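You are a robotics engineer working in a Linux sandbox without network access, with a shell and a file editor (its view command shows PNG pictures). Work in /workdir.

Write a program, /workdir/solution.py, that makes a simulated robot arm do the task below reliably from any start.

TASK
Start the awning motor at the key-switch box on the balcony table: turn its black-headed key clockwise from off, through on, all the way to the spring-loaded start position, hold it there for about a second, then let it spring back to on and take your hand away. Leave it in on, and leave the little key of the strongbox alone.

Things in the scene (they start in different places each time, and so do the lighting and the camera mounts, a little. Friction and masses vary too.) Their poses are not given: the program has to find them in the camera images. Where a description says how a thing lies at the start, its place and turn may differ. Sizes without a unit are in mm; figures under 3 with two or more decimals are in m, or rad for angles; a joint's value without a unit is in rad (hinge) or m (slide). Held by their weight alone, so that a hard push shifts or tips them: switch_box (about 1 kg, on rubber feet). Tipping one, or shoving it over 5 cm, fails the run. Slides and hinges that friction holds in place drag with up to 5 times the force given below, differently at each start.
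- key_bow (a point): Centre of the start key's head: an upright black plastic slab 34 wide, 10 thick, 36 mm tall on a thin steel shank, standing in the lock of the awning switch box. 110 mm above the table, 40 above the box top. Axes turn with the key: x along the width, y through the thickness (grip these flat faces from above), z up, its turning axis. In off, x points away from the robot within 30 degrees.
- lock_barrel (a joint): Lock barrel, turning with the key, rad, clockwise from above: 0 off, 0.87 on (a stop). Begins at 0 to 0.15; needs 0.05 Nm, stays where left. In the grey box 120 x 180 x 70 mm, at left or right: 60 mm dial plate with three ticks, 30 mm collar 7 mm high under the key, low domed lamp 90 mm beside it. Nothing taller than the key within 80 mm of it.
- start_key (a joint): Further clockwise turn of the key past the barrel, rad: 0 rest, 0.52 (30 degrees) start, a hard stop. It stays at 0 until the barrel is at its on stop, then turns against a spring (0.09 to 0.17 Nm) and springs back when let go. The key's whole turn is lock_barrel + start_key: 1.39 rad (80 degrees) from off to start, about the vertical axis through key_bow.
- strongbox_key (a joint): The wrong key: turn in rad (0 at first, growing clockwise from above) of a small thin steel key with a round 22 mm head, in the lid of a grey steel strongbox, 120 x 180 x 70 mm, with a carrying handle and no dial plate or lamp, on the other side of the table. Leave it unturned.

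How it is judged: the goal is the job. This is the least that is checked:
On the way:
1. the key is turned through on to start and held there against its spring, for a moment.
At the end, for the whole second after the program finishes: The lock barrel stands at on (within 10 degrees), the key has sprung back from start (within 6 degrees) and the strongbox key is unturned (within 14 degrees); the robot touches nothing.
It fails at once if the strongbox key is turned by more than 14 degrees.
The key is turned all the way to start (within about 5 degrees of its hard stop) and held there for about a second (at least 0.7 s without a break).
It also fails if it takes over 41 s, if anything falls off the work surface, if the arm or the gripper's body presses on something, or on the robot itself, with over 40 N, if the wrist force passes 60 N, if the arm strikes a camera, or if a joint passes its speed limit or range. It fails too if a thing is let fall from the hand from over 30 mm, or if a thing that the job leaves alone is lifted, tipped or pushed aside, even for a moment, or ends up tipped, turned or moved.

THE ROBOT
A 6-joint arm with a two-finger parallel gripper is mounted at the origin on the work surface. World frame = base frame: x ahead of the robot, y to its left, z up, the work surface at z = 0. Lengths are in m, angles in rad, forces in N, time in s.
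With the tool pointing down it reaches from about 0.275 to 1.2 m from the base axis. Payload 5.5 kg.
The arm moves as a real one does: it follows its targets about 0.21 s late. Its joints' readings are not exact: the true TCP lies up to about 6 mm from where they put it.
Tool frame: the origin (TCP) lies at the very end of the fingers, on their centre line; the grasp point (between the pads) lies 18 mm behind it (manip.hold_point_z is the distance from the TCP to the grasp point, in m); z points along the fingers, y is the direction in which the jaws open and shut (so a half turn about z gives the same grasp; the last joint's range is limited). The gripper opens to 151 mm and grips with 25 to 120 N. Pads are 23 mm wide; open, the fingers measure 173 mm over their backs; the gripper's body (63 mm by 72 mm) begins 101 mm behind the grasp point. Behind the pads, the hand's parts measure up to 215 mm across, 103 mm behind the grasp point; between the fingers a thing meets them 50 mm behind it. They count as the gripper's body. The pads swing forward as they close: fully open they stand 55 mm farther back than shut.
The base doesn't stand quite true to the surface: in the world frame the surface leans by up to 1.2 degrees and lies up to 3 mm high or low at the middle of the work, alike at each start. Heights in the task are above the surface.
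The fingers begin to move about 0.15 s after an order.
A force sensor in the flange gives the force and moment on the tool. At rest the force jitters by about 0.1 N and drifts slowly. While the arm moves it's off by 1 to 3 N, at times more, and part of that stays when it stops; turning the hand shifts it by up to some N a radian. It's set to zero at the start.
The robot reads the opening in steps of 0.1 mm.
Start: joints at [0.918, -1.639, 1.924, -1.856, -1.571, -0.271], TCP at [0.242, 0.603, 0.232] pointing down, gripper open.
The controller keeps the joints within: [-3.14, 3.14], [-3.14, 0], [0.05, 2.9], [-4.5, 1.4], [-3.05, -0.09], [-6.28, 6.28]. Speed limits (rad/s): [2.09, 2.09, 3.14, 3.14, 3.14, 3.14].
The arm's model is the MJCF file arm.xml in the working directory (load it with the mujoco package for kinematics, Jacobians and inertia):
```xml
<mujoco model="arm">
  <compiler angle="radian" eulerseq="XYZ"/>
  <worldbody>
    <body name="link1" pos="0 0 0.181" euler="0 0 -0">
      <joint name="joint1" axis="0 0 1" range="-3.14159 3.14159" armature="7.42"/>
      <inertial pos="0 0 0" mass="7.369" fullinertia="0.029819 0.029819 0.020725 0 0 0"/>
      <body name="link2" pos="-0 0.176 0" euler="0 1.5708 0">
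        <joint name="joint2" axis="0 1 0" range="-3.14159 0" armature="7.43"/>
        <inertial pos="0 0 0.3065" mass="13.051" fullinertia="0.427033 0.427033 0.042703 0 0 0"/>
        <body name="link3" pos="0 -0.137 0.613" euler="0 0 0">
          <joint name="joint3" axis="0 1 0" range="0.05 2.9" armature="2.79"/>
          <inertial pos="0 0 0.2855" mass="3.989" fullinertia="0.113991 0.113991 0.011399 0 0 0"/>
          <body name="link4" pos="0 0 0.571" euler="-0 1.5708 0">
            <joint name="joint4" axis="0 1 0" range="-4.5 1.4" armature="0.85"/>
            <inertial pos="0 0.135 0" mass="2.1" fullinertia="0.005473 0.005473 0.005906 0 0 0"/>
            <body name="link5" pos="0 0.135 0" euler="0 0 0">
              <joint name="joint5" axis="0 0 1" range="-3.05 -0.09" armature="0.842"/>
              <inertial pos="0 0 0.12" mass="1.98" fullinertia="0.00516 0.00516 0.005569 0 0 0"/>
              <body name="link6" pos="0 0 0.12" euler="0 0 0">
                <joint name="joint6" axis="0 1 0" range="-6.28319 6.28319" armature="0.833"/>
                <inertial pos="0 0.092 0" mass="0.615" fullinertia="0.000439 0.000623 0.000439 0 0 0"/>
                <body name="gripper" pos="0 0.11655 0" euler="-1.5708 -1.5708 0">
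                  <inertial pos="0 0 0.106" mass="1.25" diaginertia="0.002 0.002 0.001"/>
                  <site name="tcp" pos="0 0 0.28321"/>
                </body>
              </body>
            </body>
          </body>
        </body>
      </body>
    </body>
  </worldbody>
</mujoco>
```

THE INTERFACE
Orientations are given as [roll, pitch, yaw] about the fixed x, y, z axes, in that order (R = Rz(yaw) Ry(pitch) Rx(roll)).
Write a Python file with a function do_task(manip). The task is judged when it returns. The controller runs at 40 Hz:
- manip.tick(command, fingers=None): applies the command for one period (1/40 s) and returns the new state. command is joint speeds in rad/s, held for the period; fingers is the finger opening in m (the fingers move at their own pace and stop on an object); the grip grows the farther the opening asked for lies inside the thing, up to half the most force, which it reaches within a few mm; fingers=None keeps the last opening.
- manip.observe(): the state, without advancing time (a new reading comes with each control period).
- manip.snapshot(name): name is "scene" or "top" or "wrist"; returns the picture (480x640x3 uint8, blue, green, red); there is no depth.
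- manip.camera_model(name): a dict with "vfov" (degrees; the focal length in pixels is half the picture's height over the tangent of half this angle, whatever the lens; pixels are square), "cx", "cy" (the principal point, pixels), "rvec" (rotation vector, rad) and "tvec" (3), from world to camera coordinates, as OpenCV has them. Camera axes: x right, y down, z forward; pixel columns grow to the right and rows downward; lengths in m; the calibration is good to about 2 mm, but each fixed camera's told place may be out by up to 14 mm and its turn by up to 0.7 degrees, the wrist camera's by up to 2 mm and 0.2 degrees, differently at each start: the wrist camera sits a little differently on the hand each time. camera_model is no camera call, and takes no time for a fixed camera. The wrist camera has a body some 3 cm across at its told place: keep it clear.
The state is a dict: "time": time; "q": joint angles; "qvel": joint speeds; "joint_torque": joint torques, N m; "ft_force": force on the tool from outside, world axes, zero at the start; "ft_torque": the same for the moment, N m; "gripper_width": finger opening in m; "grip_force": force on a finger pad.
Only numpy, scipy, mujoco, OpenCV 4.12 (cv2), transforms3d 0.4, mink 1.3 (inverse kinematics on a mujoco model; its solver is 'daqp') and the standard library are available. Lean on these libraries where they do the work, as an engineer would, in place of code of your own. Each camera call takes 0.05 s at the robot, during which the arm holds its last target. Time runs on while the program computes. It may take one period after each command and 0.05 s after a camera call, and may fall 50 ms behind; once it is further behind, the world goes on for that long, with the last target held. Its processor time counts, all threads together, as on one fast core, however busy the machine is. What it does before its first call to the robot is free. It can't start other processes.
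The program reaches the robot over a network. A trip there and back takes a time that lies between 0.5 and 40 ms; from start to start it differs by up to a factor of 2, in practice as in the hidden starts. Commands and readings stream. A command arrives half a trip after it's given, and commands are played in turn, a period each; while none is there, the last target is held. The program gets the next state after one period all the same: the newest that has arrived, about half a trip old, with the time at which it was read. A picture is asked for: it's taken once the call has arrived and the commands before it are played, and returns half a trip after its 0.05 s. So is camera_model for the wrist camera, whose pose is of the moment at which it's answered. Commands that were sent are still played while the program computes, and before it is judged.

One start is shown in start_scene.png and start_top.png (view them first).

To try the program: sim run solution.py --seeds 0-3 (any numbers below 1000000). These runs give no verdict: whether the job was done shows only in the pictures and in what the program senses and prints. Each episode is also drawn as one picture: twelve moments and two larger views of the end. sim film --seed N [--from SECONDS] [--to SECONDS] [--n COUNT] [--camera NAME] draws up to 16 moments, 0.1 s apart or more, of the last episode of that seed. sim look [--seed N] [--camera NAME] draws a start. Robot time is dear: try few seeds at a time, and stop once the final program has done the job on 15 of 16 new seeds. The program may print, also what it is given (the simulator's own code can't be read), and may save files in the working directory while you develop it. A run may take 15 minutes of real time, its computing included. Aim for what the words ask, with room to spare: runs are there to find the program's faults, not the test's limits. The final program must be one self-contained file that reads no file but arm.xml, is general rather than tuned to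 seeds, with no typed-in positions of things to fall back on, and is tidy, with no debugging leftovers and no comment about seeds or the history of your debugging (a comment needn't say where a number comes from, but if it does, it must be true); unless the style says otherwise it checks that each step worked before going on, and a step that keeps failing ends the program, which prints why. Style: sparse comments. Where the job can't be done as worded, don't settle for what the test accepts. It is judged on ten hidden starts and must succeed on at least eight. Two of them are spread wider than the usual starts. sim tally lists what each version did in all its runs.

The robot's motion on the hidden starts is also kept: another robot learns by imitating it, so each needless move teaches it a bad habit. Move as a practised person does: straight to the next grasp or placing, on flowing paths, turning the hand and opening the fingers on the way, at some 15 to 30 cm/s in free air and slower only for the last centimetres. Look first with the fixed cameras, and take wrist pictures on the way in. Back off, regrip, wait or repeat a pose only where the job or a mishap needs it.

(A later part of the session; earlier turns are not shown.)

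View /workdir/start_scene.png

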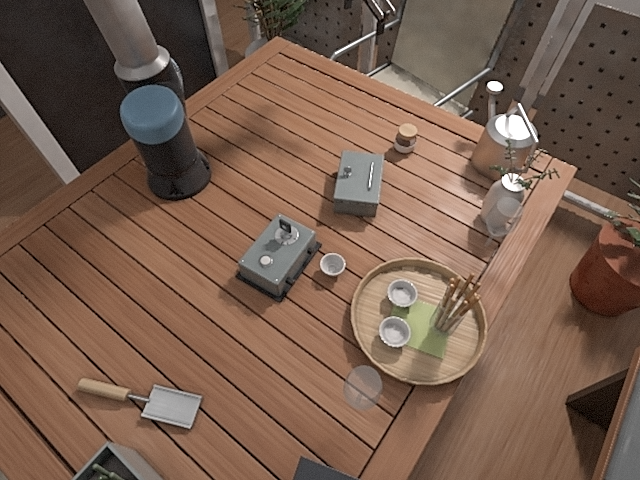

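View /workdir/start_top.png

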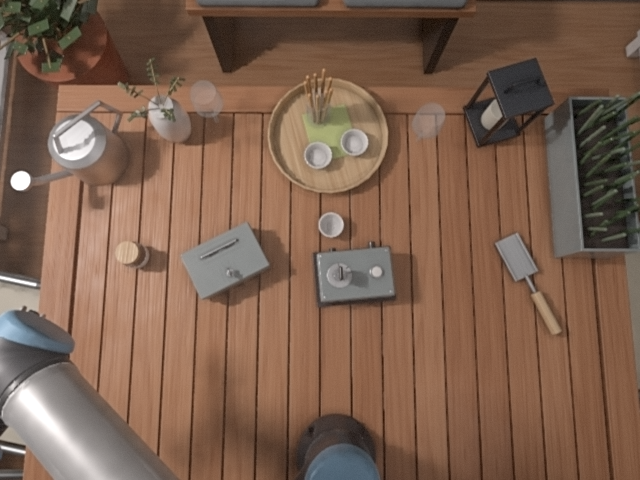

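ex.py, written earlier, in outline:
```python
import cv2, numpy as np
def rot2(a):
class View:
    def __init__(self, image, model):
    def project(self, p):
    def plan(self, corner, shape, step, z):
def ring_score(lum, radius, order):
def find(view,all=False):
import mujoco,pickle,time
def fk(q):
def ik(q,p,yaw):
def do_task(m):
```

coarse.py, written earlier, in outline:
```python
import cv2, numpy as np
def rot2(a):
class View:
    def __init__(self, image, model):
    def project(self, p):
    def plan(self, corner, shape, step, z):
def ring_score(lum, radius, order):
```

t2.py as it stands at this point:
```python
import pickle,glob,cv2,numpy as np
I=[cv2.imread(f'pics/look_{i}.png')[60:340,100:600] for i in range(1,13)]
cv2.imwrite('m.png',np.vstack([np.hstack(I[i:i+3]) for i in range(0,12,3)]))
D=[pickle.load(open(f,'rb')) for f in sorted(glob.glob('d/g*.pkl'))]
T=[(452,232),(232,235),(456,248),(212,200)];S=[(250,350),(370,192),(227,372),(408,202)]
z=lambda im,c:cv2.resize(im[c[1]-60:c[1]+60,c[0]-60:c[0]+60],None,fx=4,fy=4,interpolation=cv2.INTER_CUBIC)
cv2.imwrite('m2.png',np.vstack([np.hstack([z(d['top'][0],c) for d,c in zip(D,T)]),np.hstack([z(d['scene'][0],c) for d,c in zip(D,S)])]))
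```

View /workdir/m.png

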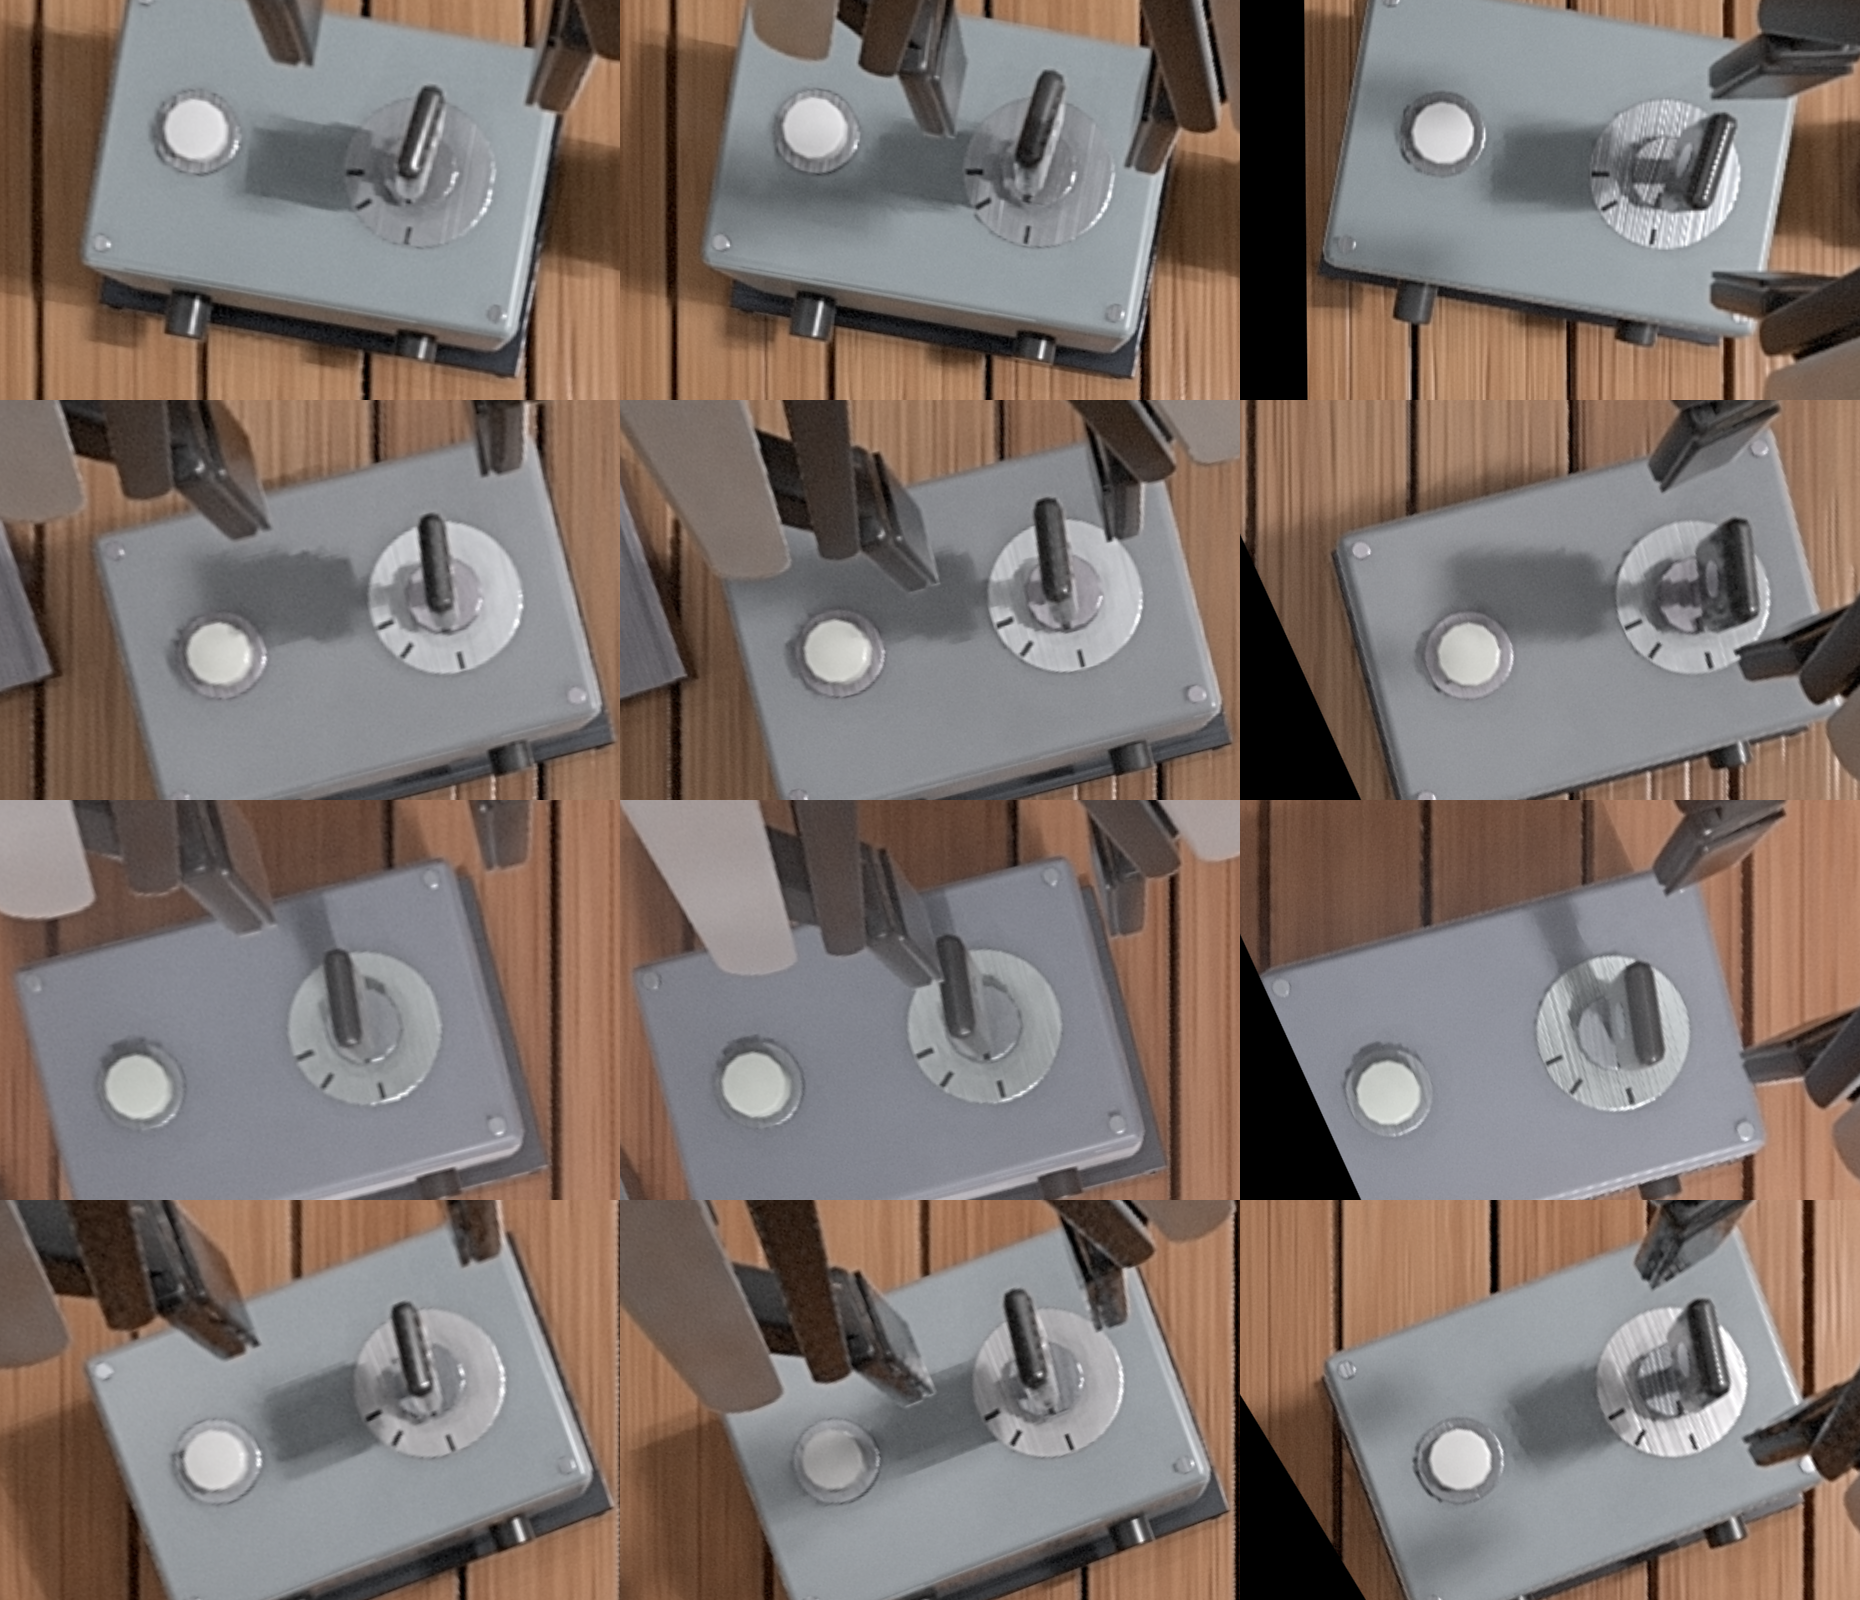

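```bash
cd /workdir; cat > t5.py <<'E'
import pickle,glob,cv2,numpy as np
from ex import *
from scipy.optimize import least_squares
from scipy.ndimage import map_coordinates as mc, gaussian_filter1d as g1
np.set_printoptions(precision=4,suppress=True,linewidth=200)
E=[pickle.load(open(f,'rb')) for f in sorted(glob.glob('d/e*.pkl'))]
def samp(v,p):
    u=v.project(p);return mc(v.lum,[u[...,1],u[...,0]],order=1)
def P3(xy,z): return np.concatenate([xy,np.full(xy.shape[:-1]+(1,),z)],-1)
def circ(v,c,r0,r1,z,sign):
    a=np.linspace(0,2*np.pi,48,endpoint=False);d=np.c_[np.cos(a),np.sin(a)];r=np.arange(r0,r1,.0001)
    for it in range(2):
        g=g1(samp(v,P3(c+d[:,None]*r[:,None],z)),4,axis=1,order=1);g=-g if sign else abs(g)
        p=c+d*r[g.argmax(1)][:,None]
        s=least_squares(lambda x:np.linalg.norm(p*1e3-x[:2],axis=1)-x[2],np.r_[c,(r0+r1)/2]*1e3,loss='cauchy',f_scale=.3).x/1e3;c=s[:2]
    return s
O=[]
for k,e in enumerate(E):
  for i in range(4):
    v=View(*e[1][i][:2]);v.lum=v.image.mean(2)
    c,y,s,s2=find(v)[:4]
    l=c+rot2(y)@[0,-.09];L=circ(v,l,.007,.016,.07,1);D=circ(v,c,.027,.033,.07,0)
    T=[]
    for a in (0,.87,1.39):
        t=D[:2]+rot2(y-a)@[.025,0]
        for it in range(4):
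            g=np.stack(np.meshgrid(np.arange(-.005,.00501,.0002),np.arange(-.003,.00301,.0002)),-1)@rot2(y-a).T+t
            I=samp(v,P3(g,.07));w=np.clip((np.median(I)+I.min())/2-I,0,None);t=(g*w[...,None]).sum((0,1))/w.sum()
        T.append(t)
    print(k,i,c,'%.2f %.2f'%(s,s2),D*1e3,L*1e3,np.linalg.norm(T-D[:2],axis=1)*1e3,np.linalg.norm(L[:2]-D[:2])*1e3)
    O.append((k,v,v.project(P3(np.array(T+[L[:2],D[:2]]),.07)),D[:2],y))
def res(x,fixk=None):
    tr,lz,k1,a1,a2=x[:5];r=[]
    for k,v,u,_,_ in O:
        b=x[5+k*10:15+k*10]
        m=np.array([[tr,0,0],[tr*np.cos(a1),-tr*np.sin(a1),0],[tr*np.cos(a2),-tr*np.sin(a2),0],[0,-.09,lz],[0,0,0]]);m[:,:2]=m[:,:2]@rot2(b[3]).T
        c=((m+b[:3]-v.eye)@v.R.T+b[4:7])@cv2.Rodrigues(b[7:10])[0];n=c[:,:2]/c[:,2:];n=n*(1+k1*(n**2).sum(1,keepdims=True))
        r.append(((v.c+v.f*n-u)*np.array([1,1,1,1,.5])[:,None]).ravel())
    for k in range(4):r+= [x[9+k*10:12+k*10]/.0012*.2,x[12+k*10:15+k*10]/.002*.2]
    return np.concatenate(r)
x0=np.r_[.025,.005,0,.87,1.39,np.concatenate([np.r_[O[4*k][3],.07,O[4*k][4],np.zeros(6)] for k in range(4)])]
s=least_squares(res,x0,x_scale=.001,loss='soft_l1',f_scale=.3);print(s.x[:5]);print(s.x[5:].reshape(4,10));print(s.fun[:160].reshape(16,10).round(2))
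E
python t5.py
```

```text
0 0 [0.554 0.3  ] 0.35 0.27 [555.1058 301.7068  30.4127] [537.5279 211.9375  12.1827] [24.7361 25.4971 25.5807] 91.47414248380103
0 1 [0.542 0.304] 0.33 0.28 [540.9927 304.5905  29.8448] [537.206  211.6598  12.1674] [22.1757 15.1573 14.7988] 93.00776400828927
0 2 [0.542 0.306] 0.30 0.23 [543.6691 307.9963  29.901 ] [536.9168 211.3359  12.1189] [13.9069 25.5014 24.4906] 96.89591821654265
0 3 [0.556 0.304] 0.55 0.27 [555.6556 303.864   29.6316] [539.049  215.0889  12.2516] [25.3967 25.8046 26.3502] 90.31491039490257
1 0 [ 0.542 -0.238] 0.61 0.28 [ 540.8779 -238.2499   30.423 ] [ 563.2824 -328.7256   12.4909] [25.9493 26.0673 26.1125] 93.20844195274863
1 1 [ 0.542 -0.238] 0.59 0.29 [ 540.4282 -238.1953   30.5066] [ 563.0899 -328.6249   13.0499] [25.9372 26.4713 26.3957] 93.22588420862616
1 2 [ 0.54  -0.238] 0.55 0.28 [ 540.0691 -238.2502   30.5486] [ 562.6558 -328.9519   13.2183] [26.0285 26.1994 26.4352] 93.47174880052697
1 3 [ 0.542 -0.236] 0.57 0.22 [ 540.6775 -235.0261   30.6707] [ 563.556  -324.4879   12.3751] [26.1996 26.2381 26.3809] 92.34088153568797
2 0 [ 0.508 -0.276] 0.51 0.30 [ 507.1211 -276.1665   30.4385] [ 530.5599 -367.3119   12.6183] [25.964  25.986  26.2342] 94.11093221560385
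2 1 [ 0.508 -0.278] 0.51 0.27 [ 506.6433 -276.2232   30.5486] [ 529.8998 -368.0672   12.5405] [26.0525 26.1861 26.0949] 94.74274875280253
2 2 [ 0.508 -0.276] 0.48 0.29 [ 506.4048 -276.2354   30.5965] [ 529.6131 -368.5734   12.6809] [25.6705 26.2137 26.2338] 95.20993167887829
2 3 [ 0.51  -0.274] 0.55 0.22 [ 508.9859 -272.8415   30.5446] [ 532.9647 -362.7878   12.625 ] [26.0693 26.0301 26.1821] 93.08770692595472
3 0 [0.634 0.348] 0.56 0.26 [632.8663 347.588   29.7934] [663.858  261.7029  12.0848] [25.6398 25.8968 26.2788] 91.30571060420357
3 1 [0.634 0.348] 0.52 0.27 [632.9031 347.2515  29.7371] [663.6566 261.1497  11.9607] [25.2817 25.6551 26.1538] 91.42915784942714
3 2 [0.634 0.348] 0.38 0.19 [632.9078 347.0075  29.7556] [663.5996 260.7387  11.8751] [25.224  25.615  26.1279] 91.56577997339957
3 3 [0.632 0.348] 0.62 0.23 [632.7026 348.5527  29.841 ] [663.6365 264.0593  12.1351] [25.3445 25.6366 25.9531] 89.97798719603931
[ 0.0254  0.0039 -0.0432  0.8711  1.3924]
[[ 0.5469  0.2982  0.0804 -0.15   -0.0173  0.0416  0.0006 -0.1335 -0.0294 -0.0023]
 [ 0.5424 -0.2374  0.0784  0.2556 -0.0002  0.0006  0.0002 -0.0025 -0.0018 -0.0006]
 [ 0.5091 -0.2753  0.0824  0.2657 -0.0022  0.0004  0.0001 -0.0022 -0.0037 -0.0012]
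 [ 0.6338  0.3476  0.0711  0.3559  0.0013  0.0016  0.0004 -0.0029  0.0024  0.0009]]
[[ -2.4    0.96  -1.51   0.82  -0.96   0.43   0.91  -1.06  -0.58   0.56]
 [ -0.12 -11.36  13.38 -11.39  17.22  -0.14  -1.54   7.14  -1.2   -3.8 ]
 [  0.12 -15.26   2.06  -0.34   8.77  11.23  -3.39  12.04   0.73  -0.55]
 [  0.08   0.39  -0.13   0.09   0.38   0.22  -0.52  -4.28   0.79  -0.61]
 [ -0.07   0.13  -0.08   0.06  -0.07   0.05  -0.29  -0.11   0.08   0.01]
 [  0.22  -0.03  -0.33   0.26  -0.24  -0.08   0.24   0.33   0.15  -0.  ]
 [  0.21  -0.16   0.01  -0.16  -0.23  -0.25   0.3    0.12   0.16  -0.08]
 [  0.19   0.01  -0.01  -0.01   0.03   0.12  -0.21  -0.05   0.04  -0.16]
 [ -0.1    0.16  -0.01  -0.05  -0.04  -0.12  -0.12   0.19   0.07   0.17]
 [ -0.14   0.15  -0.     0.03   0.39  -0.09  -0.13  -0.02   0.12   0.22]
 [ -0.07  -0.38   0.07  -0.02   0.41  -0.18  -0.22  -0.04   0.18   0.29]
 [ -0.11   0.31  -0.02  -0.1   -0.06  -0.     0.13  -0.14   0.2    0.11]
 [  0.11   0.23   0.12   0.1   -0.25   0.11   0.29   0.06   0.36  -0.03]
 [  0.05  -0.11   0.13  -0.01  -0.38   0.09   0.09  -0.05   0.29   0.01]
 [ -0.04  -0.2   -0.03  -0.04  -0.6   -0.    -0.22  -0.11   0.2    0.02]
 [ -0.06   0.05   0.07  -0.    -0.15   0.35   0.09  -0.25   0.07  -0.2 ]]
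```

```bash
cd /workdir; cat > solution.py <<'E'
"""Turn the awning key to start, hold it for a second and let it spring back to on."""
import cv2
import mujoco
import numpy as np
from scipy.ndimage import gaussian_filter1d, map_coordinates
from scipy.optimize import least_squares

DT = 1 / 40
ARM_LAG = 0.21
SHUTTER = 0.05
JOINT_SPEED = 0.8 * np.array([2.09, 2.09, 3.14, 3.14, 3.14, 3.14])
CAMERA_PLACE = None

# Switch box frame: origin at the dial's centre, x towards the off tick, z up.
BOX_TOP = 0.070
DIAL_RADIUS = 0.030
ON, START, MOST_PRETURN = 0.87, 1.39, 0.15
TICK_TURNS = (0.0, ON, START)
TICKS = 0.0254 * np.array([[np.cos(a), -np.sin(a), 0] for a in TICK_TURNS])
LAMP = np.array([0, -0.090, 0.004])
LAMP_RADIUS = 0.012
KEY_CENTRE, KEY_TOP, KEY_THICKNESS = 0.039, 0.057, 0.010

OPEN, SHUT = 0.048, 0.002
CRUISE = 0.28
HOVER = 0.130
FLANGE_TO_GRASP = 0.265
STOP_TORQUE = 0.10
FORCE_LIMIT = 30.0
HOLD_TIME = 1.0
ATTEMPTS = 3


class Failure(Exception):
    pass


def rot_z(a):
    return np.array([[np.cos(a), -np.sin(a), 0], [np.sin(a), np.cos(a), 0], [0, 0, 1]])


def to_world(box, points):
    return box[:3] + points @ rot_z(box[3]).T


def grid(xs, ys):
    return np.stack(np.meshgrid(xs, ys, [0.0], indexing="ij"), -1)[:, :, 0]


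class View:
    """A picture with the camera that took it."""

    def __init__(self, image, model):
        self.image = image
        self.grey = cv2.cvtColor(image, cv2.COLOR_BGR2GRAY).astype(np.float32)
        self.focal = len(image) / 2 / np.tan(np.radians(model["vfov"]) / 2)
        self.centre = np.array([model["cx"], model["cy"]])
        self.axes, self.eye = camera_pose(model)

    def project(self, points):
        local = (points - self.eye) @ self.axes
        return self.centre + self.focal * local[..., :2] / local[..., 2:]

    def sample(self, points):
        pixels = self.project(points)
        return map_coordinates(self.grey, [pixels[..., 1], pixels[..., 0]], order=1, mode="nearest")

    def plan(self, image, corner, yaw, step, shape):
        """Resample onto a level plane: rows run along its x, columns along its y."""
        (fx, fy, _), (cx, cy) = rot_z(yaw).T * step, self.centre
        lens = np.array([[self.focal, 0, cx], [0, self.focal, cy], [0, 0, 1]])
        warp = lens @ self.axes.T @ np.column_stack([fy, fx, corner - self.eye])
        return cv2.warpPerspective(image, warp, shape[::-1], flags=cv2.INTER_LINEAR | cv2.WARP_INVERSE_MAP)


def camera_pose(model):
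    axes = cv2.Rodrigues(np.asarray(model["rvec"], float))[0].T
    return axes, -axes @ np.asarray(model["tvec"], float)


def ring_score(grey, radius, order):
    """How well the edges round each pixel form a circle: bright inside (order 1) or either way (order 2)."""
    slope = cv2.Sobel(grey, cv2.CV_32F, 1, 0) + 1j * cv2.Sobel(grey, cv2.CV_32F, 0, 1)
    size = np.abs(slope) + 1e-6
    field = (-slope / size) ** order * size / (size + 25)
    n = int(radius) + 3
    v, u = np.mgrid[-n:n + 1, -n:n + 1]
    ring = np.exp(-(np.hypot(u, v) - radius) ** 2)
    kernel = ring / ring.sum() * np.exp(1j * order * np.arctan2(v, u))
    return sum(cv2.filter2D(part(field).astype(np.float32), -1, part(kernel)) for part in (np.real, np.imag))


def find_box(view):
    """Rough (x, y, z, yaw) of the switch box: a dial and a lamp, the right way apart, on a grey lid."""
    step, corner, shape, pad = 0.002, np.array([0.2, -0.65, BOX_TOP]), (350, 650), 50
    colour = view.plan(view.image, corner, 0, step, shape).astype(np.float32)
    grey = colour.mean(2)
    neutral = (np.abs(colour[..., 2] - colour[..., 0]) < 0.22 * grey + 2).astype(np.float32)
    lid = np.clip((cv2.blur(neutral, (37, 37)) - 0.75) / 0.2, 0, 1)
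    dial = ring_score(grey, DIAL_RADIUS / step, 2) * lid
    lamp = ring_score(grey, LAMP_RADIUS / step, 1) * lid
    lamp = np.pad((lamp + cv2.dilate(lamp, np.ones((3, 3)))) / 2, pad)
    yaws = np.radians(np.arange(-60, 61))
    offsets = np.round([rot_z(a)[:2] @ LAMP / step for a in yaws]).astype(int)
    dials = np.argwhere(dial > 0.05)
    lamps = dials[:, None] + offsets + pad
    score = np.sqrt(dial[tuple(dials.T)])[:, None] * lamp[lamps[..., 0], lamps[..., 1]]
    if score.max(initial=0) < 0.2:
        return None
    i, j = np.unravel_index(score.argmax(), score.shape)
    return np.r_[corner[:2] + dials[i] * step, BOX_TOP, yaws[j]]


def tick_score(grey, turn, step):
    """How much darker a tick-shaped bar at each pixel is than all of its surroundings."""
    spots = grid(*[np.arange(-8, 9) * step] * 2) @ rot_z(-turn)

    def patch(x, y, length):
        kernel = np.exp(-((spots[..., 0] - x) / length) ** 4 - ((spots[..., 1] - y) / 0.0007) ** 2)
        return cv2.filter2D(grey, -1, kernel / kernel.sum())

    around = np.min([patch(0, 0.0025, 0.003), patch(0, -0.0025, 0.003), patch(-0.006, 0, 0.001)], 0)
    return np.clip(1 - patch(0, 0, 0.0025) / (around + 5), 0, 1)


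def tick_centre(view, point, yaw):
    window = grid(np.linspace(-0.0048, 0.0048, 33), np.linspace(-0.003, 0.003, 21)) @ rot_z(yaw).T
    for _ in range(3):
        shade = view.sample(point + window)
        weight = np.maximum((np.median(shade) + shade.min()) / 2 - shade, 0) + 1e-9
        point = point + np.tensordot(weight, window, 2) / weight.sum()
    return point


def lamp_centre(view, point):
    angles = np.linspace(0, 2 * np.pi, 48, endpoint=False)
    rays = np.c_[np.cos(angles), np.sin(angles), 0 * angles]
    radii = LAMP_RADIUS + np.linspace(-0.003, 0.003, 61)
    slope = gaussian_filter1d(view.sample(point + rays[:, None] * radii[:, None]), 4, order=1)
    rim = rays[:, :2] * radii[slope.argmin(1), None]
    fit = least_squares(lambda c: np.linalg.norm(rim - c[:2], axis=1) / 0.0003 - c[2] / 0.0003,
                        [0, 0, LAMP_RADIUS], loss="cauchy", x_scale=0.001, max_nfev=10)
    return point + np.r_[fit.x[:2], 0]


def refine_box(view, box, reach):
    """Fit the box to its ticks and lamp in a wrist picture, within reach of the guess."""
    step = 0.001
    n, border = int(reach / step), 32
    size = 2 * (n + border) + 1
    first = np.array([-1, -1, 0]) * (n + border) * step
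    dial = view.plan(view.grey, to_world(box, first), box[3], step, (size, size))
    lamp = view.plan(view.grey, to_world(box, first + LAMP), box[3], step, (size, size))
    lamp = ring_score(lamp, LAMP_RADIUS / step, 1)

    def window(score, offset):
        i, j = border + np.round(offset[:2] / step).astype(int)
        return score[i:i + 2 * n + 1, j:j + 2 * n + 1]

    ticks = [window(cv2.dilate(tick_score(dial, turn, step), np.ones((3, 3))), tick)
             for turn, tick in zip(TICK_TURNS, TICKS)]
    score = np.prod(ticks, 0) * window(cv2.dilate(lamp, np.ones((19, 19))), np.zeros(2))
    i, j = np.unravel_index(cv2.blur(score, (3, 3)).argmax(), score.shape)
    if score[i, j] < 0.003:
        return None
    near = lamp[i + border - 9:i + border + 10, j + border - 9:j + border + 10]
    lamp_shift = np.r_[np.array(np.unravel_index(near.argmax(), near.shape)) - 9, 0] * step
    box = np.r_[to_world(box, np.array([i - n, j - n, 0]) * step), box[3]]
    marks = [tick_centre(view, to_world(box, tick), box[3] - turn) for turn, tick in zip(TICK_TURNS, TICKS)]
    seen = view.project(np.array(marks + [lamp_centre(view, to_world(box, LAMP + lamp_shift))]))
    model = np.vstack([TICKS, LAMP])
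    fit = least_squares(lambda b: (view.project(to_world(b, model)) - seen).ravel(), box, method="lm")
    return fit.x if np.abs(fit.fun).max() < 1.5 and abs(fit.x[2] - BOX_TOP) < 0.03 else None


def key_turn(view, box, lowest, highest):
    """The key's clockwise turn from off, from the dark top edge of its head."""
    turns = np.arange(lowest, highest, 0.015)
    top = grid(np.linspace(-0.013, 0.013, 14), np.arange(-18, 19) * 0.0005) + [0, 0, KEY_TOP - 0.002]
    shade = np.log(view.sample(to_world(box, np.array([top @ rot_z(a) for a in turns]))) + 10)
    slope = gaussian_filter1d(shade, 1.2, order=1).mean(1)
    score = (-slope[:, 3:14]).max(1) + slope[:, -14:-3].max(1)
    return turns[score.argmax()]
E
cat > t6.py <<'E'
import pickle,glob,cv2,numpy as np,time
from solution import *
np.set_printoptions(precision=4,suppress=True,linewidth=200)
E=[pickle.load(open(f,'rb')) for f in sorted(glob.glob('d/e*.pkl'))]
for e in E:
  for i in range(4):
    t=time.process_time();v=View(*e[1][i][:2]);b=refine_box(v,np.r_[e[2],.07,e[3]],.04);t1=time.process_time()
    b=refine_box(v,b,.006);t2=time.process_time()
    print(b,key_turn(v,b,-.1,.3).round(3),key_turn(v,b,-.2,1.6).round(3),'%.3f %.3f %.3f'%(t1-t,t2-t1,time.process_time()-t2))
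D=[pickle.load(open(f,'rb')) for f in sorted(glob.glob('d/g*.pkl'))]
V=[View(*d['top']) for d in D]+[View(cv2.imread(f'pics/look_{i}.png'),D[0]['top'][1]) for i in range(1,37)]
import coarse
print(np.array([find_box(v)[[0,1,3]]-np.r_[coarse.find(coarse.View(v.image,D[i if i<4 else 0]['top'][1]))[:2]] for i,v in enumerate(V)]).__abs__().max(0))
for d in D: print(find_box(View(*d['top'])),find_box(View(*d['scene'])))
E
python t6.py
```

```text
[ 0.5547  0.3015  0.0698 -0.1774] 0.125 0.13 0.028 0.014 0.009
[ 0.5553  0.3012  0.0703 -0.1864] 0.11 0.115 0.023 0.014 0.009
[ 0.5549  0.3012  0.0705 -0.1819] 0.125 0.13 0.023 0.013 0.009
[ 0.5555  0.3036  0.0685 -0.1794] 0.125 0.13 0.023 0.013 0.009
[ 0.5426 -0.2379  0.0776  0.2537] 0.14 0.145 0.023 0.013 0.008
[ 0.5426 -0.2377  0.0784  0.2523] 0.14 0.13 0.022 0.013 0.008
[ 0.5424 -0.2377  0.0788  0.2525] 0.14 0.145 0.022 0.013 0.008
[ 0.542  -0.2372  0.0769  0.2532] 0.14 0.145 0.022 0.014 0.009
[ 0.5088 -0.2748  0.0803  0.2648] 0.11 0.115 0.023 0.013 0.008
[ 0.5086 -0.2745  0.0803  0.2617] 0.125 0.115 0.021 0.013 0.009
[ 0.5083 -0.2746  0.08    0.264 ] 0.14 0.13 0.023 0.014 0.009
[ 0.5098 -0.2744  0.0783  0.2651] 0.11 0.115 0.022 0.013 0.009
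[0.633  0.3469 0.0685 0.3548] 0.14 0.145 0.023 0.014 0.009
[0.6327 0.3465 0.0687 0.3571] 0.14 0.145 0.022 0.014 0.010
[0.6327 0.3463 0.069  0.358 ] 0.14 0.145 0.025 0.014 0.009
[0.6325 0.3485 0.0684 0.3562] 0.155 0.16 0.022 0.012 0.010
[0.002  0.002  0.0524]
[ 0.542  -0.248   0.07    0.2443] [ 0.538  -0.232   0.07    0.2269]
[ 0.566   0.304   0.07   -0.1745] [ 0.548   0.312   0.07   -0.2269]
[ 0.496  -0.252   0.07    0.2443] [ 0.51   -0.272   0.07    0.2443]
[0.64   0.346  0.07   0.3665] [0.594  0.344  0.07   0.7505]
```

```bash
cd /workdir; sed -i '/^CAMERA_PLACE/d' solution.py; cat >> solution.py <<'E'


def ease(s, ramp):
    """Progress from 0 to 1, with smooth speed ramps that each take the given share of the time."""
    s = min(max(s, 0.0), 1.0)
    if s > 0.5:
        return 1 - ease(1 - s, ramp)
    covered = s - ramp / 2 if s > ramp else (s - ramp / np.pi * np.sin(np.pi * s / ramp)) / 2
    return covered / (1 - ramp)


class Robot:
    """Moves the downward-pointing hand in (x, y, z, yaw) as a sum of overlapping smooth strokes."""

    def __init__(self, manip, model):
        self.manip, self.model, self.data = manip, model, mujoco.MjData(model)
        self.states = [manip.observe()]
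        self.target = np.array(self.state["q"])
        self.goal = self.pose()
        self.strokes, self.clock, self.fingers = [], 0.0, None
        self.lens = manip.camera_model("wrist")
        place, axes = self.kinematics(self.target)
        camera_axes, eye = camera_pose(self.lens)
        self.mount = axes.T @ camera_axes, axes.T @ (eye - place)

    @property
    def state(self):
        return self.states[-1]

    def kinematics(self, q):
        self.data.qpos[:] = q
        mujoco.mj_kinematics(self.model, self.data)
        return self.data.site_xpos[0].copy(), self.data.site_xmat[0].reshape(3, 3).copy()

    def pose(self):
        place, axes = self.kinematics(self.state["q"])
        return np.r_[place, np.arctan2(axes[1, 0], axes[0, 0])]

    def mean(self, name, count):
        return np.mean([state[name] for state in self.states[-count:]], 0)

    def move(self, goal, duration, delay=0.0, ramp=0.5):
        self.strokes.append((goal - self.goal, self.clock + delay, duration, ramp))
        self.goal = np.array(goal)

    def shift(self, change, duration, delay=0.0, ramp=0.5):
        self.move(self.goal + change, duration, delay, ramp)

    def setpoint(self):
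        return self.goal - sum(change * (1 - ease((self.clock - begin) / duration, ramp))
                               for change, begin, duration, ramp in self.strokes)

    def halt(self):
        self.goal, self.strokes = self.setpoint(), []

    def step(self):
        self.clock += DT
        pose, q = self.setpoint(), self.target.copy()
        wanted, jacobian = rot_z(pose[3]) * [1, -1, -1], np.zeros((6, 6))
        for _ in range(2):
            place, axes = self.kinematics(q)
            mujoco.mj_comPos(self.model, self.data)
            mujoco.mj_jacSite(self.model, self.data, jacobian[:3], jacobian[3:], 0)
            q += np.linalg.solve(jacobian, np.r_[pose[:3] - place, cv2.Rodrigues(wanted @ axes.T)[0].ravel()])
        speed = (q - self.target) / DT
        speed /= max(1, np.max(np.abs(speed) / JOINT_SPEED))
        self.target += speed * DT
        self.states.append(self.manip.tick(speed, self.fingers))

    def run(self, duration):
        for _ in range(round(duration / DT)):
            self.step()

    def look(self):
        """A wrist picture, with the camera placed where the arm was when it was taken."""
        image = self.manip.snapshot("wrist")
        self.states.append(self.manip.observe())
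        recent = self.states[-6:]
        times = [state["time"] for state in recent]
        q = [np.interp(times[-1] - SHUTTER, times, joint) for joint in np.transpose([s["q"] for s in recent])]
        place, axes = self.kinematics(q)
        to_camera = (axes @ self.mount[0]).T
        return View(image, {**self.lens, "rvec": cv2.Rodrigues(to_camera)[0],
                            "tvec": -to_camera @ (place + axes @ self.mount[1])})
E
cat > dev_tail.py <<'E'

import pickle,time
def do_task(manip):
    model=mujoco.MjModel.from_xml_path('arm.xml')
    box=find_box(View(manip.snapshot('top'),manip.camera_model('top')))
    r=Robot(manip,model);P=[];r.fingers=OPEN
    def look(reach):
        nonlocal box
        v=r.look();b=refine_box(v,box,reach);P.append((v.__dict__,b,len(r.states)));box=b if b is not None else box
        k=key_turn(v,box,-.05,1.5);print('look',r.state['time'],r.pose().round(4),b.round(4) if b is not None else b,round(k,3));return k
    grasp=lambda k:np.r_[box[:2],box[2]+KEY_CENTRE-.018+.002,box[3]-k]
    g=np.r_[box[:2],.21,box[3]-.075];T=np.linalg.norm(g[:3]-r.goal[:3])/CRUISE+.6
    r.move(g,T,ramp=.6/T);r.shift([0,0,-.05,0],.9,T-.45);r.run(T)
    k=look(.04);r.move(np.r_[grasp(k)[:2],box[2]+.075,grasp(k)[3]],.5);r.run(.5)
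    k=look(.008);r.move(grasp(k),.8);r.run(1.2)
    look(.008);box0=box.copy();print('close',r.state['time']);i0=len(r.states)
    r.fingers=.018;r.run(.3)
    for w in np.linspace(.018,SHUT,16):r.fingers=w;r.step()
    r.run(.4)
    r.move(np.r_[r.goal[:3],box[3]-START+.06],1.6);r.run(1.6)
    r.shift([0,0,0,-.11],1.0,ramp=.1);r.run(1.5)
    v=r.look();P.append((v.__dict__,None,len(r.states)))
    r.fingers=OPEN;r.run(.8);r.shift([0,0,.1,0],.8);r.run(1.1);look(.02)
    for s in r.states[i0-2::3]:
        a=r.kinematics(s['q'])[1];print('%.2f %.3f'%(s['time'],box0[3]-np.arctan2(a[1,0],a[0,0])),'%.4f %.0f'%(s['gripper_width'],s['grip_force']),s['ft_force'].round(1),s['ft_torque'].round(2))
    pickle.dump((r.states,P),open('d/c%d.pkl'%(time.time()*1000),'wb'))
E
cat solution.py dev_tail.py > dev.py; sim run dev.py --seeds 0-1
```

```text
seed 0: ran (11.86 s, 0.06 s of it while the program computed)
  peaks (forces smoothed over 0.04 s; joint_speed as a share of its limit): {'wrist_N': 8.58, 'joint_speed': 0.44}
  printed:
    look 2.4917 [0.6354 0.3493 0.1973 0.3026] [0.6331 0.3469 0.0685 0.3555] 0.13
    look 3.0583 [0.6345 0.3467 0.149  0.2399] [0.6326 0.3468 0.0692 0.3568] 0.145
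    look 4.325 [0.6326 0.3468 0.0923 0.2118] [0.6325 0.3466 0.0703 0.357 ] 0.145
    close 4.325
    look 10.5583 [ 0.6327  0.3468  0.1916 -1.0829] [0.6329 0.3473 0.0681 0.3171] 0.88
    4.26 0.145 0.0480 0 [ 7.5 -5.6  0.2] [-0.19 -0.27 -0.07]
    4.38 0.145 0.0480 0 [ 7.2 -5.4  0.2] [-0.18 -0.25 -0.06]
    4.45 0.145 0.0480 0 [ 7.1 -5.2  0.1] [-0.19 -0.26 -0.06]
    4.53 0.145 0.0429 0 [ 7.1 -5.   0. ] [-0.19 -0.26 -0.06]
    4.60 0.145 0.0311 0 [ 7.3 -5.2 -0. ] [-0.19 -0.25 -0.07]
    4.67 0.145 0.0193 0 [ 7.  -5.2 -0.2] [-0.19 -0.26 -0.07]
    4.75 0.145 0.0180 0 [ 7.1 -5.6  0.5] [-0.18 -0.26 -0.07]
    4.83 0.145 0.0172 0 [ 6.9 -5.3  0. ] [-0.2  -0.27 -0.07]
    4.90 0.145 0.0142 0 [ 7.2 -5.2 -0. ] [-0.18 -0.26 -0.07]
    4.97 0.145 0.0110 1 [ 6.6 -3.5  0.9] [ 0.67 -0.06 -0.06]
    5.05 0.145 0.0086 36 [ 4.1 -2.4  6.6] [0.92 0.82 0.01]
    5.12 0.145 0.0075 59 [ 2.9 -2.8  6.6] [0.78 1.14 0.02]
    5.20 0.145 0.0075 59 [ 3.4 -2.7  6.4] [0.79 1.05 0.02]
    5.28 0.145 0.0075 59 [ 3.6 -2.9  6.7] [0.8  1.03 0.01]
    5.35 0.145 0.0075 59 [ 3.9 -2.4  7.2] [0.79 1.03 0.01]
    5.42 0.145 0.0075 59 [ 3.7 -3.   6.7] [0.78 1.02 0.01]
    5.50 0.145 0.0075 59 [ 3.5 -2.8  6.3] [0.79 1.03 0.02]
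    5.58 0.145 0.0075 59 [ 3.8 -2.7  6.3] [0.79 1.03 0.01]
    5.65 0.147 0.0075 59 [ 3.3 -2.7  6.9] [0.8  1.04 0.02]
    5.72 0.152 0.0075 59 [ 4.1 -3.2  7. ] [0.8  1.02 0.01]
    5.80 0.163 0.0075 59 [ 3.8 -2.7  6.5] [0.81 1.04 0.02]
    5.88 0.185 0.0075 59 [ 4.2 -3.3  6.9] [0.85 1.02 0.02]
    5.95 0.219 0.0075 59 [ 4.8 -3.3  6.8] [0.9  1.02 0.02]
    6.03 0.266 0.0075 59 [ 4.  -2.7  7. ] [1.   1.03 0.02]
    6.10 0.328 0.0075 59 [ 4.5 -2.6  6.7] [1.12 1.02 0.03]
    6.17 0.404 0.0075 59 [ 4.1 -4.   7.4] [1.24 0.97 0.04]
    6.25 0.492 0.0075 59 [ 3.9 -4.3  6.4] [1.39 0.94 0.05]
    6.33 0.590 0.0075 59 [ 4.1 -5.2  7. ] [1.57 0.86 0.05]
    6.40 0.693 0.0075 59 [ 4.6 -5.3  5.2] [1.72 0.78 0.08]
    6.47 0.797 0.0075 59 [ 4.5 -5.2  5.8] [1.9  0.66 0.07]
    6.55 0.899 0.0075 60 [ 4.6 -7.9  4.5] [1.63 0.34 0.05]
    6.62 0.995 0.0075 60 [ 5.1 -8.   4.7] [1.58 0.14 0.05]
    6.70 1.080 0.0075 60 [ 7.  -8.6  4.5] [ 1.55 -0.02  0.05]
    6.78 1.152 0.0075 60 [ 5.3 -9.8  3.7] [ 1.5  -0.12  0.04]
    6.85 1.211 0.0075 60 [ 6.4 -9.9  4.1] [ 1.47 -0.21  0.03]
    6.92 1.255 0.0075 60 [ 5.1 -9.8  4. ] [ 1.43 -0.29  0.04]
    7.00 1.286 0.0075 60 [  5.2 -10.2   3.3] [ 1.4  -0.32  0.03]
    7.08 1.305 0.0075 60 [  5.3 -10.7   3.5] [ 1.4  -0.34  0.02]
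    7.15 1.317 0.0075 60 [  5.2 -10.6   3.5] [ 1.39 -0.35  0.02]
    7.22 1.325 0.0075 60 [  5.4 -10.5   3.4] [ 1.39 -0.38  0.03]
    7.30 1.333 0.0075 60 [  5.6 -10.9   3. ] [ 1.37 -0.4   0.03]
    7.38 1.342 0.0075 60 [  6.  -11.    3.1] [ 1.37 -0.4   0.02]
    7.45 1.350 0.0075 60 [  5.7 -11.3   3.1] [ 1.34 -0.42  0.02]
    7.53 1.359 0.0075 60 [  5.8 -11.    3.1] [ 1.35 -0.45  0.02]
    7.60 1.368 0.0075 60 [  5.7 -11.1   3. ] [ 1.35 -0.46  0.03]
    7.67 1.377 0.0075 60 [  5.4 -11.    3. ] [ 1.34 -0.47  0.03]
    7.75 1.386 0.0075 60 [  5.3 -11.    2.8] [ 1.33 -0.47  0.03]
    7.83 1.396 0.0075 60 [  5.5 -11.1   2.8] [ 1.31 -0.48  0.02]
    7.90 1.405 0.0075 60 [  5.4 -11.6   3.3] [ 1.06 -0.48  0.2 ]
    7.97 1.414 0.0075 60 [  5.1 -13.8   3.3] [ 0.49 -0.55  0.37]
    8.05 1.423 0.0075 60 [  6.  -14.5   3.2] [-0.03 -0.71  0.44]
    8.12 1.430 0.0075 60 [  5.8 -15.4   3.5] [-0.24 -0.78  0.45]
    8.20 1.434 0.0075 60 [  6.  -15.8   3.4] [-0.32 -0.8   0.46]
    8.28 1.437 0.0075 60 [  6.1 -15.8   3.4] [-0.36 -0.82  0.46]
    8.35 1.438 0.0075 60 [  5.6 -16.2   4. ] [-0.37 -0.81  0.45]
    8.43 1.439 0.0075 60 [  5.9 -16.1   3.5] [-0.38 -0.83  0.47]
    8.50 1.439 0.0075 60 [  6.1 -15.9   3.6] [-0.39 -0.83  0.46]
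    8.62 1.440 0.0075 60 [  5.6 -16.4   3.7] [-0.39 -0.83  0.46]
    8.69 1.440 0.0075 60 [  5.7 -16.    3.7] [-0.39 -0.83  0.46]
    8.77 1.440 0.0092 25 [  7.9 -16.6  -4.8] [-0.58 -1.55  0.26]
    8.84 1.440 0.0205 2 [  4.1 -17.6  -0.1] [-0.82 -0.15 -0.1 ]
    8.92 1.440 0.0325 0 [  4.  -17.1   0.5] [-0.59 -0.16 -0.16]
    8.99 1.440 0.0445 0 [  4.1 -17.    0.7] [-0.6  -0.16 -0.17]
    9.07 1.440 0.0480 0 [  4.2 -17.2   0.2] [-0.58 -0.17 -0.16]
    9.14 1.440 0.0480 0 [  4.1 -16.8   0.7] [-0.59 -0.16 -0.16]
    9.22 1.440 0.0480 0 [  4.1 -17.3   0.6] [-0.59 -0.16 -0.17]
    9.29 1.440 0.0480 0 [  4.4 -17.1   0.2] [-0.59 -0.16 -0.16]
    9.37 1.440 0.0480 0 [  4.4 -17.2   0.3] [-0.59 -0.16 -0.17]
    9.44 1.440 0.0480 0 [  3.9 -17.1   0.8] [-0.59 -0.17 -0.16]
    9.52 1.440 0.0480 0 [  4.  -17.3   0.2] [-0.59 -0.16 -0.16]
    9.59 1.440 0.0480 0 [  4.3 -17.2   0. ] [-0.59 -0.16 -0.17]
    9.67 1.440 0.0480 0 [  3.8 -17.9  -0.6] [-0.61 -0.16 -0.17]
    9.74 1.440 0.0480 0 [  3.9 -17.1  -1.8] [-0.59 -0.16 -0.17]
    9.82 1.440 0.0480 0 [  4.7 -16.9  -2.1] [-0.59 -0.16 -0.16]
    9.89 1.440 0.0480 0 [  2.9 -17.4  -1.4] [-0.59 -0.15 -0.16]
    9.97 1.440 0.0480 0 [  2.5 -16.8  -1.9] [-0.6  -0.15 -0.16]
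    10.04 1.440 0.0480 0 [  4.2 -16.   -0.2] [-0.58 -0.17 -0.17]
    10.12 1.440 0.0480 0 [  5.6 -17.1  -0.4] [-0.59 -0.17 -0.17]
    10.19 1.440 0.0480 0 [  4.  -16.1   1.2] [-0.6  -0.15 -0.16]
    10.27 1.440 0.0480 0 [  3.7 -17.3   0.1] [-0.61 -0.15 -0.17]
    10.34 1.440 0.0480 0 [  4.1 -17.3  -0.1] [-0.61 -0.14 -0.16]
    10.42 1.440 0.0480 0 [  4.  -16.9   0.3] [-0.6  -0.15 -0.17]
    10.49 1.440 0.0480 0 [  4.2 -17.1  -0.6] [-0.58 -0.16 -0.16]
seed 1: ran (13.3 s, 0.07 s of it while the program computed)
  peaks (forces smoothed over 0.04 s; joint_speed as a share of its limit): {'wrist_N': 7.32, 'joint_speed': 0.45}
  printed:
    look 3.9667 [ 0.4943 -0.2451  0.1993  0.1776] [ 0.5086 -0.2744  0.0801  0.2647] 0.13
    look 4.525 [ 0.5057 -0.2692  0.1589  0.1427] [ 0.5084 -0.2746  0.0799  0.2642] 0.13
    look 5.7833 [ 0.5084 -0.2746  0.103   0.1342] [ 0.508  -0.2747  0.0793  0.2636] 0.115
    close 5.7833
    look 12.0 [ 0.5084 -0.2747  0.2022 -1.1764] [ 0.5102 -0.2743  0.0777  0.2358] 0.865
    5.72 0.129 0.0480 0 [-6.8 -0.6  0.6] [-0.04  0.01 -0.03]
    5.83 0.129 0.0480 0 [-6.7 -0.8  0.7] [-0.04 -0.   -0.03]
    5.91 0.129 0.0480 0 [-6.8 -0.5  0.4] [-0.04  0.   -0.04]
    5.98 0.129 0.0429 0 [-6.9 -0.8  0.6] [-0.04 -0.   -0.03]
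    6.06 0.129 0.0311 0 [-6.8 -0.8  0.2] [-0.04 -0.   -0.03]
    6.13 0.129 0.0193 0 [-6.5 -0.5  0.6] [-0.05 -0.   -0.03]
    6.21 0.129 0.0180 0 [-6.7 -0.7  0.8] [-0.04 -0.01 -0.03]
    6.28 0.129 0.0172 0 [-6.8 -0.6  0.3] [-0.04  0.   -0.03]
    6.36 0.129 0.0142 0 [-6.6 -0.5  0.5] [-0.05  0.   -0.03]
    6.43 0.129 0.0110 1 [-6.3 -1.8  1.1] [-0.79 -0.07 -0.  ]
    6.51 0.129 0.0085 34 [-7.5 -1.2  5.9] [-0.42  0.61  0.06]
    6.58 0.129 0.0073 60 [-8.8 -0.1  7.2] [0.05 0.98 0.06]
    6.66 0.129 0.0073 60 [-8.6 -0.2  6.9] [-0.05  0.9   0.07]
    6.73 0.129 0.0073 60 [-8.7 -0.2  7.1] [-0.05  0.89  0.06]
    6.81 0.129 0.0073 60 [-8.3  0.1  6.9] [-0.04  0.88  0.07]
    6.88 0.129 0.0073 60 [-8.5  0.2  7.1] [-0.05  0.88  0.07]
    6.96 0.129 0.0073 60 [-8.5  0.1  7.1] [-0.05  0.89  0.07]
    7.03 0.130 0.0073 60 [-8.2 -0.1  6.9] [-0.05  0.89  0.08]
    7.11 0.131 0.0073 60 [-8.5  0.2  7.2] [-0.05  0.87  0.07]
    7.18 0.136 0.0073 60 [-9.1 -0.3  6.7] [-0.03  0.88  0.07]
    7.26 0.148 0.0073 60 [-9.  -0.3  6.9] [-0.03  0.87  0.07]
    7.33 0.170 0.0073 60 [-9.2 -0.   7.3] [-0.01  0.86  0.07]
    7.41 0.204 0.0073 60 [-9.3 -0.4  7.5] [0.03 0.83 0.08]
    7.48 0.252 0.0073 60 [-9.3  0.7  7.5] [0.08 0.81 0.08]
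    7.56 0.315 0.0073 60 [-9.7  0.4  7. ] [0.15 0.77 0.09]
    7.63 0.392 0.0073 60 [-9.8  1.2  7.1] [0.22 0.71 0.08]
    7.71 0.481 0.0073 60 [-9.8  1.9  7.4] [0.29 0.64 0.08]
    7.78 0.580 0.0073 60 [-10.8   1.4   7.7] [0.36 0.56 0.06]
    7.86 0.685 0.0073 60 [-11.    3.2   6.7] [0.4  0.46 0.06]
    7.93 0.791 0.0073 60 [-10.8   3.4   7.7] [0.44 0.36 0.05]
    8.01 0.894 0.0073 60 [-11.6   5.3   7.4] [0.47 0.28 0.04]
    8.08 0.990 0.0073 60 [-11.3   5.6   7.2] [0.49 0.18 0.04]
    8.16 1.077 0.0073 60 [-9.9  6.2  6.3] [0.5  0.09 0.02]
    8.23 1.150 0.0073 60 [-11.1   7.4   5.8] [0.5  0.03 0.  ]
    8.31 1.210 0.0073 60 [-11.2   7.2   6.8] [ 0.5  -0.03 -0.  ]
    8.38 1.254 0.0073 60 [-10.9   7.3   7.1] [ 0.49 -0.07 -0.  ]
    8.46 1.285 0.0073 60 [-10.8   7.5   6.2] [ 0.5  -0.09  0.  ]
    8.53 1.305 0.0073 60 [-10.9   7.6   6.4] [ 0.48 -0.11  0.  ]
    8.61 1.317 0.0073 60 [-10.7   8.1   6.3] [ 0.48 -0.13  0.01]
    8.68 1.325 0.0073 60 [-10.7   7.8   6.2] [ 0.48 -0.12  0.01]
    8.76 1.333 0.0073 60 [-10.4   7.9   6.4] [ 0.48 -0.14  0.01]
    8.83 1.342 0.0073 60 [-10.7   7.9   6.7] [ 0.48 -0.14 -0.  ]
    8.91 1.350 0.0073 60 [-11.    7.7   6.1] [ 0.47 -0.15 -0.  ]
    8.98 1.359 0.0073 60 [-10.8   8.2   6. ] [ 0.48 -0.16  0.01]
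    9.06 1.368 0.0073 60 [-10.3   7.9   6. ] [ 0.48 -0.17  0.01]
    9.13 1.378 0.0073 60 [-10.5   7.9   6.3] [ 0.48 -0.18  0.01]
    9.21 1.387 0.0073 60 [-10.4   7.9   6.7] [ 0.46 -0.19  0.01]
    9.28 1.396 0.0073 60 [-10.1   8.7   6.1] [ 0.47 -0.2   0.01]
    9.36 1.405 0.0073 60 [-10.4   8.1   6.2] [ 0.44 -0.21  0.15]
    9.43 1.414 0.0073 60 [-10.    8.4   6.1] [ 0.41 -0.25  0.36]
    9.51 1.423 0.0073 60 [-10.2   8.1   6. ] [ 0.38 -0.27  0.57]
    9.58 1.430 0.0073 61 [-10.3   8.5   6.4] [ 0.39 -0.28  0.7 ]
    9.66 1.434 0.0073 60 [-8.9  7.3  4.9] [ 0.04 -0.84  0.56]
    9.73 1.437 0.0073 61 [-8.7  7.8  5.2] [ 0.11 -0.79  0.63]
    9.81 1.438 0.0073 61 [-8.8  7.7  5.2] [ 0.1  -0.78  0.66]
    9.88 1.439 0.0073 61 [-8.9  7.8  5.1] [ 0.11 -0.78  0.67]
    9.96 1.439 0.0073 61 [-9.   7.6  5.3] [ 0.11 -0.78  0.68]
    10.07 1.439 0.0073 61 [-9.   7.9  4.8] [ 0.11 -0.78  0.69]
    10.14 1.439 0.0073 61 [-9.   7.5  5.1] [ 0.1  -0.78  0.69]
    10.22 1.439 0.0089 28 [-6.2  5.8 -3.2] [-0.59 -1.75  0.34]
    10.29 1.440 0.0203 2 [-10.1   6.8  -0.2] [ 0.12  0.04 -0.09]
    10.37 1.440 0.0323 0 [-10.6   6.4   0.4] [-0.02  0.02 -0.15]
    10.44 1.440 0.0444 0 [-10.1   6.4   0.8] [-0.01  0.02 -0.16]
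    10.52 1.440 0.0480 0 [-10.3   6.3   0.7] [-0.01  0.02 -0.16]
    10.59 1.440 0.0480 0 [-10.6   6.5   0.4] [-0.01  0.03 -0.16]
    10.67 1.440 0.0480 0 [-10.4   6.6   0.7] [-0.02  0.03 -0.16]
    10.74 1.440 0.0480 0 [-10.1   6.4   0.6] [-0.01  0.02 -0.16]
    10.82 1.440 0.0480 0 [-10.3   6.6   0.4] [-0.02  0.02 -0.15]
    10.89 1.440 0.0480 0 [-10.5   6.6   0.4] [-0.01  0.02 -0.15]
    10.97 1.440 0.0480 0 [-10.3   6.5   0.5] [-0.01  0.03 -0.16]
    11.04 1.440 0.0480 0 [-10.5   6.2  -0.2] [-0.01  0.03 -0.16]
    11.12 1.440 0.0480 0 [-10.1   6.4  -1.2] [ 0.01  0.03 -0.16]
    11.19 1.440 0.0480 0 [-10.7   6.8  -1. ] [-0.    0.03 -0.16]
    11.27 1.440 0.0480 0 [-9.9  6.5 -1.9] [ 0.01  0.03 -0.16]
    11.34 1.440 0.0480 0 [-10.5   7.9  -1.1] [ 0.01  0.03 -0.16]
    11.42 1.440 0.0480 0 [-9.5  6.7 -1.8] [ 0.01  0.02 -0.15]
    11.49 1.440 0.0480 0 [-10.1   6.1  -0.6] [ 0.    0.02 -0.15]
    11.57 1.440 0.0480 0 [-10.3   6.    0. ] [-0.    0.02 -0.16]
    11.64 1.440 0.0480 0 [-10.3   5.7   1. ] [ 0.    0.02 -0.15]
    11.72 1.440 0.0480 0 [-10.2   5.6   0.7] [ 0.    0.03 -0.16]
    11.79 1.440 0.0480 0 [-10.2   6.5   0. ] [ 0.01  0.04 -0.17]
    11.87 1.440 0.0480 0 [-10.6   6.1   0. ] [-0.    0.02 -0.16]
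    11.94 1.440 0.0480 0 [-10.1   5.9  -0.2] [ 0.01  0.04 -0.15]
seed 0 drawn, picture: /workdir/pics/film_10_0.png
seed 1 drawn, picture: /workdir/pics/film_10_1.png
2 run
```

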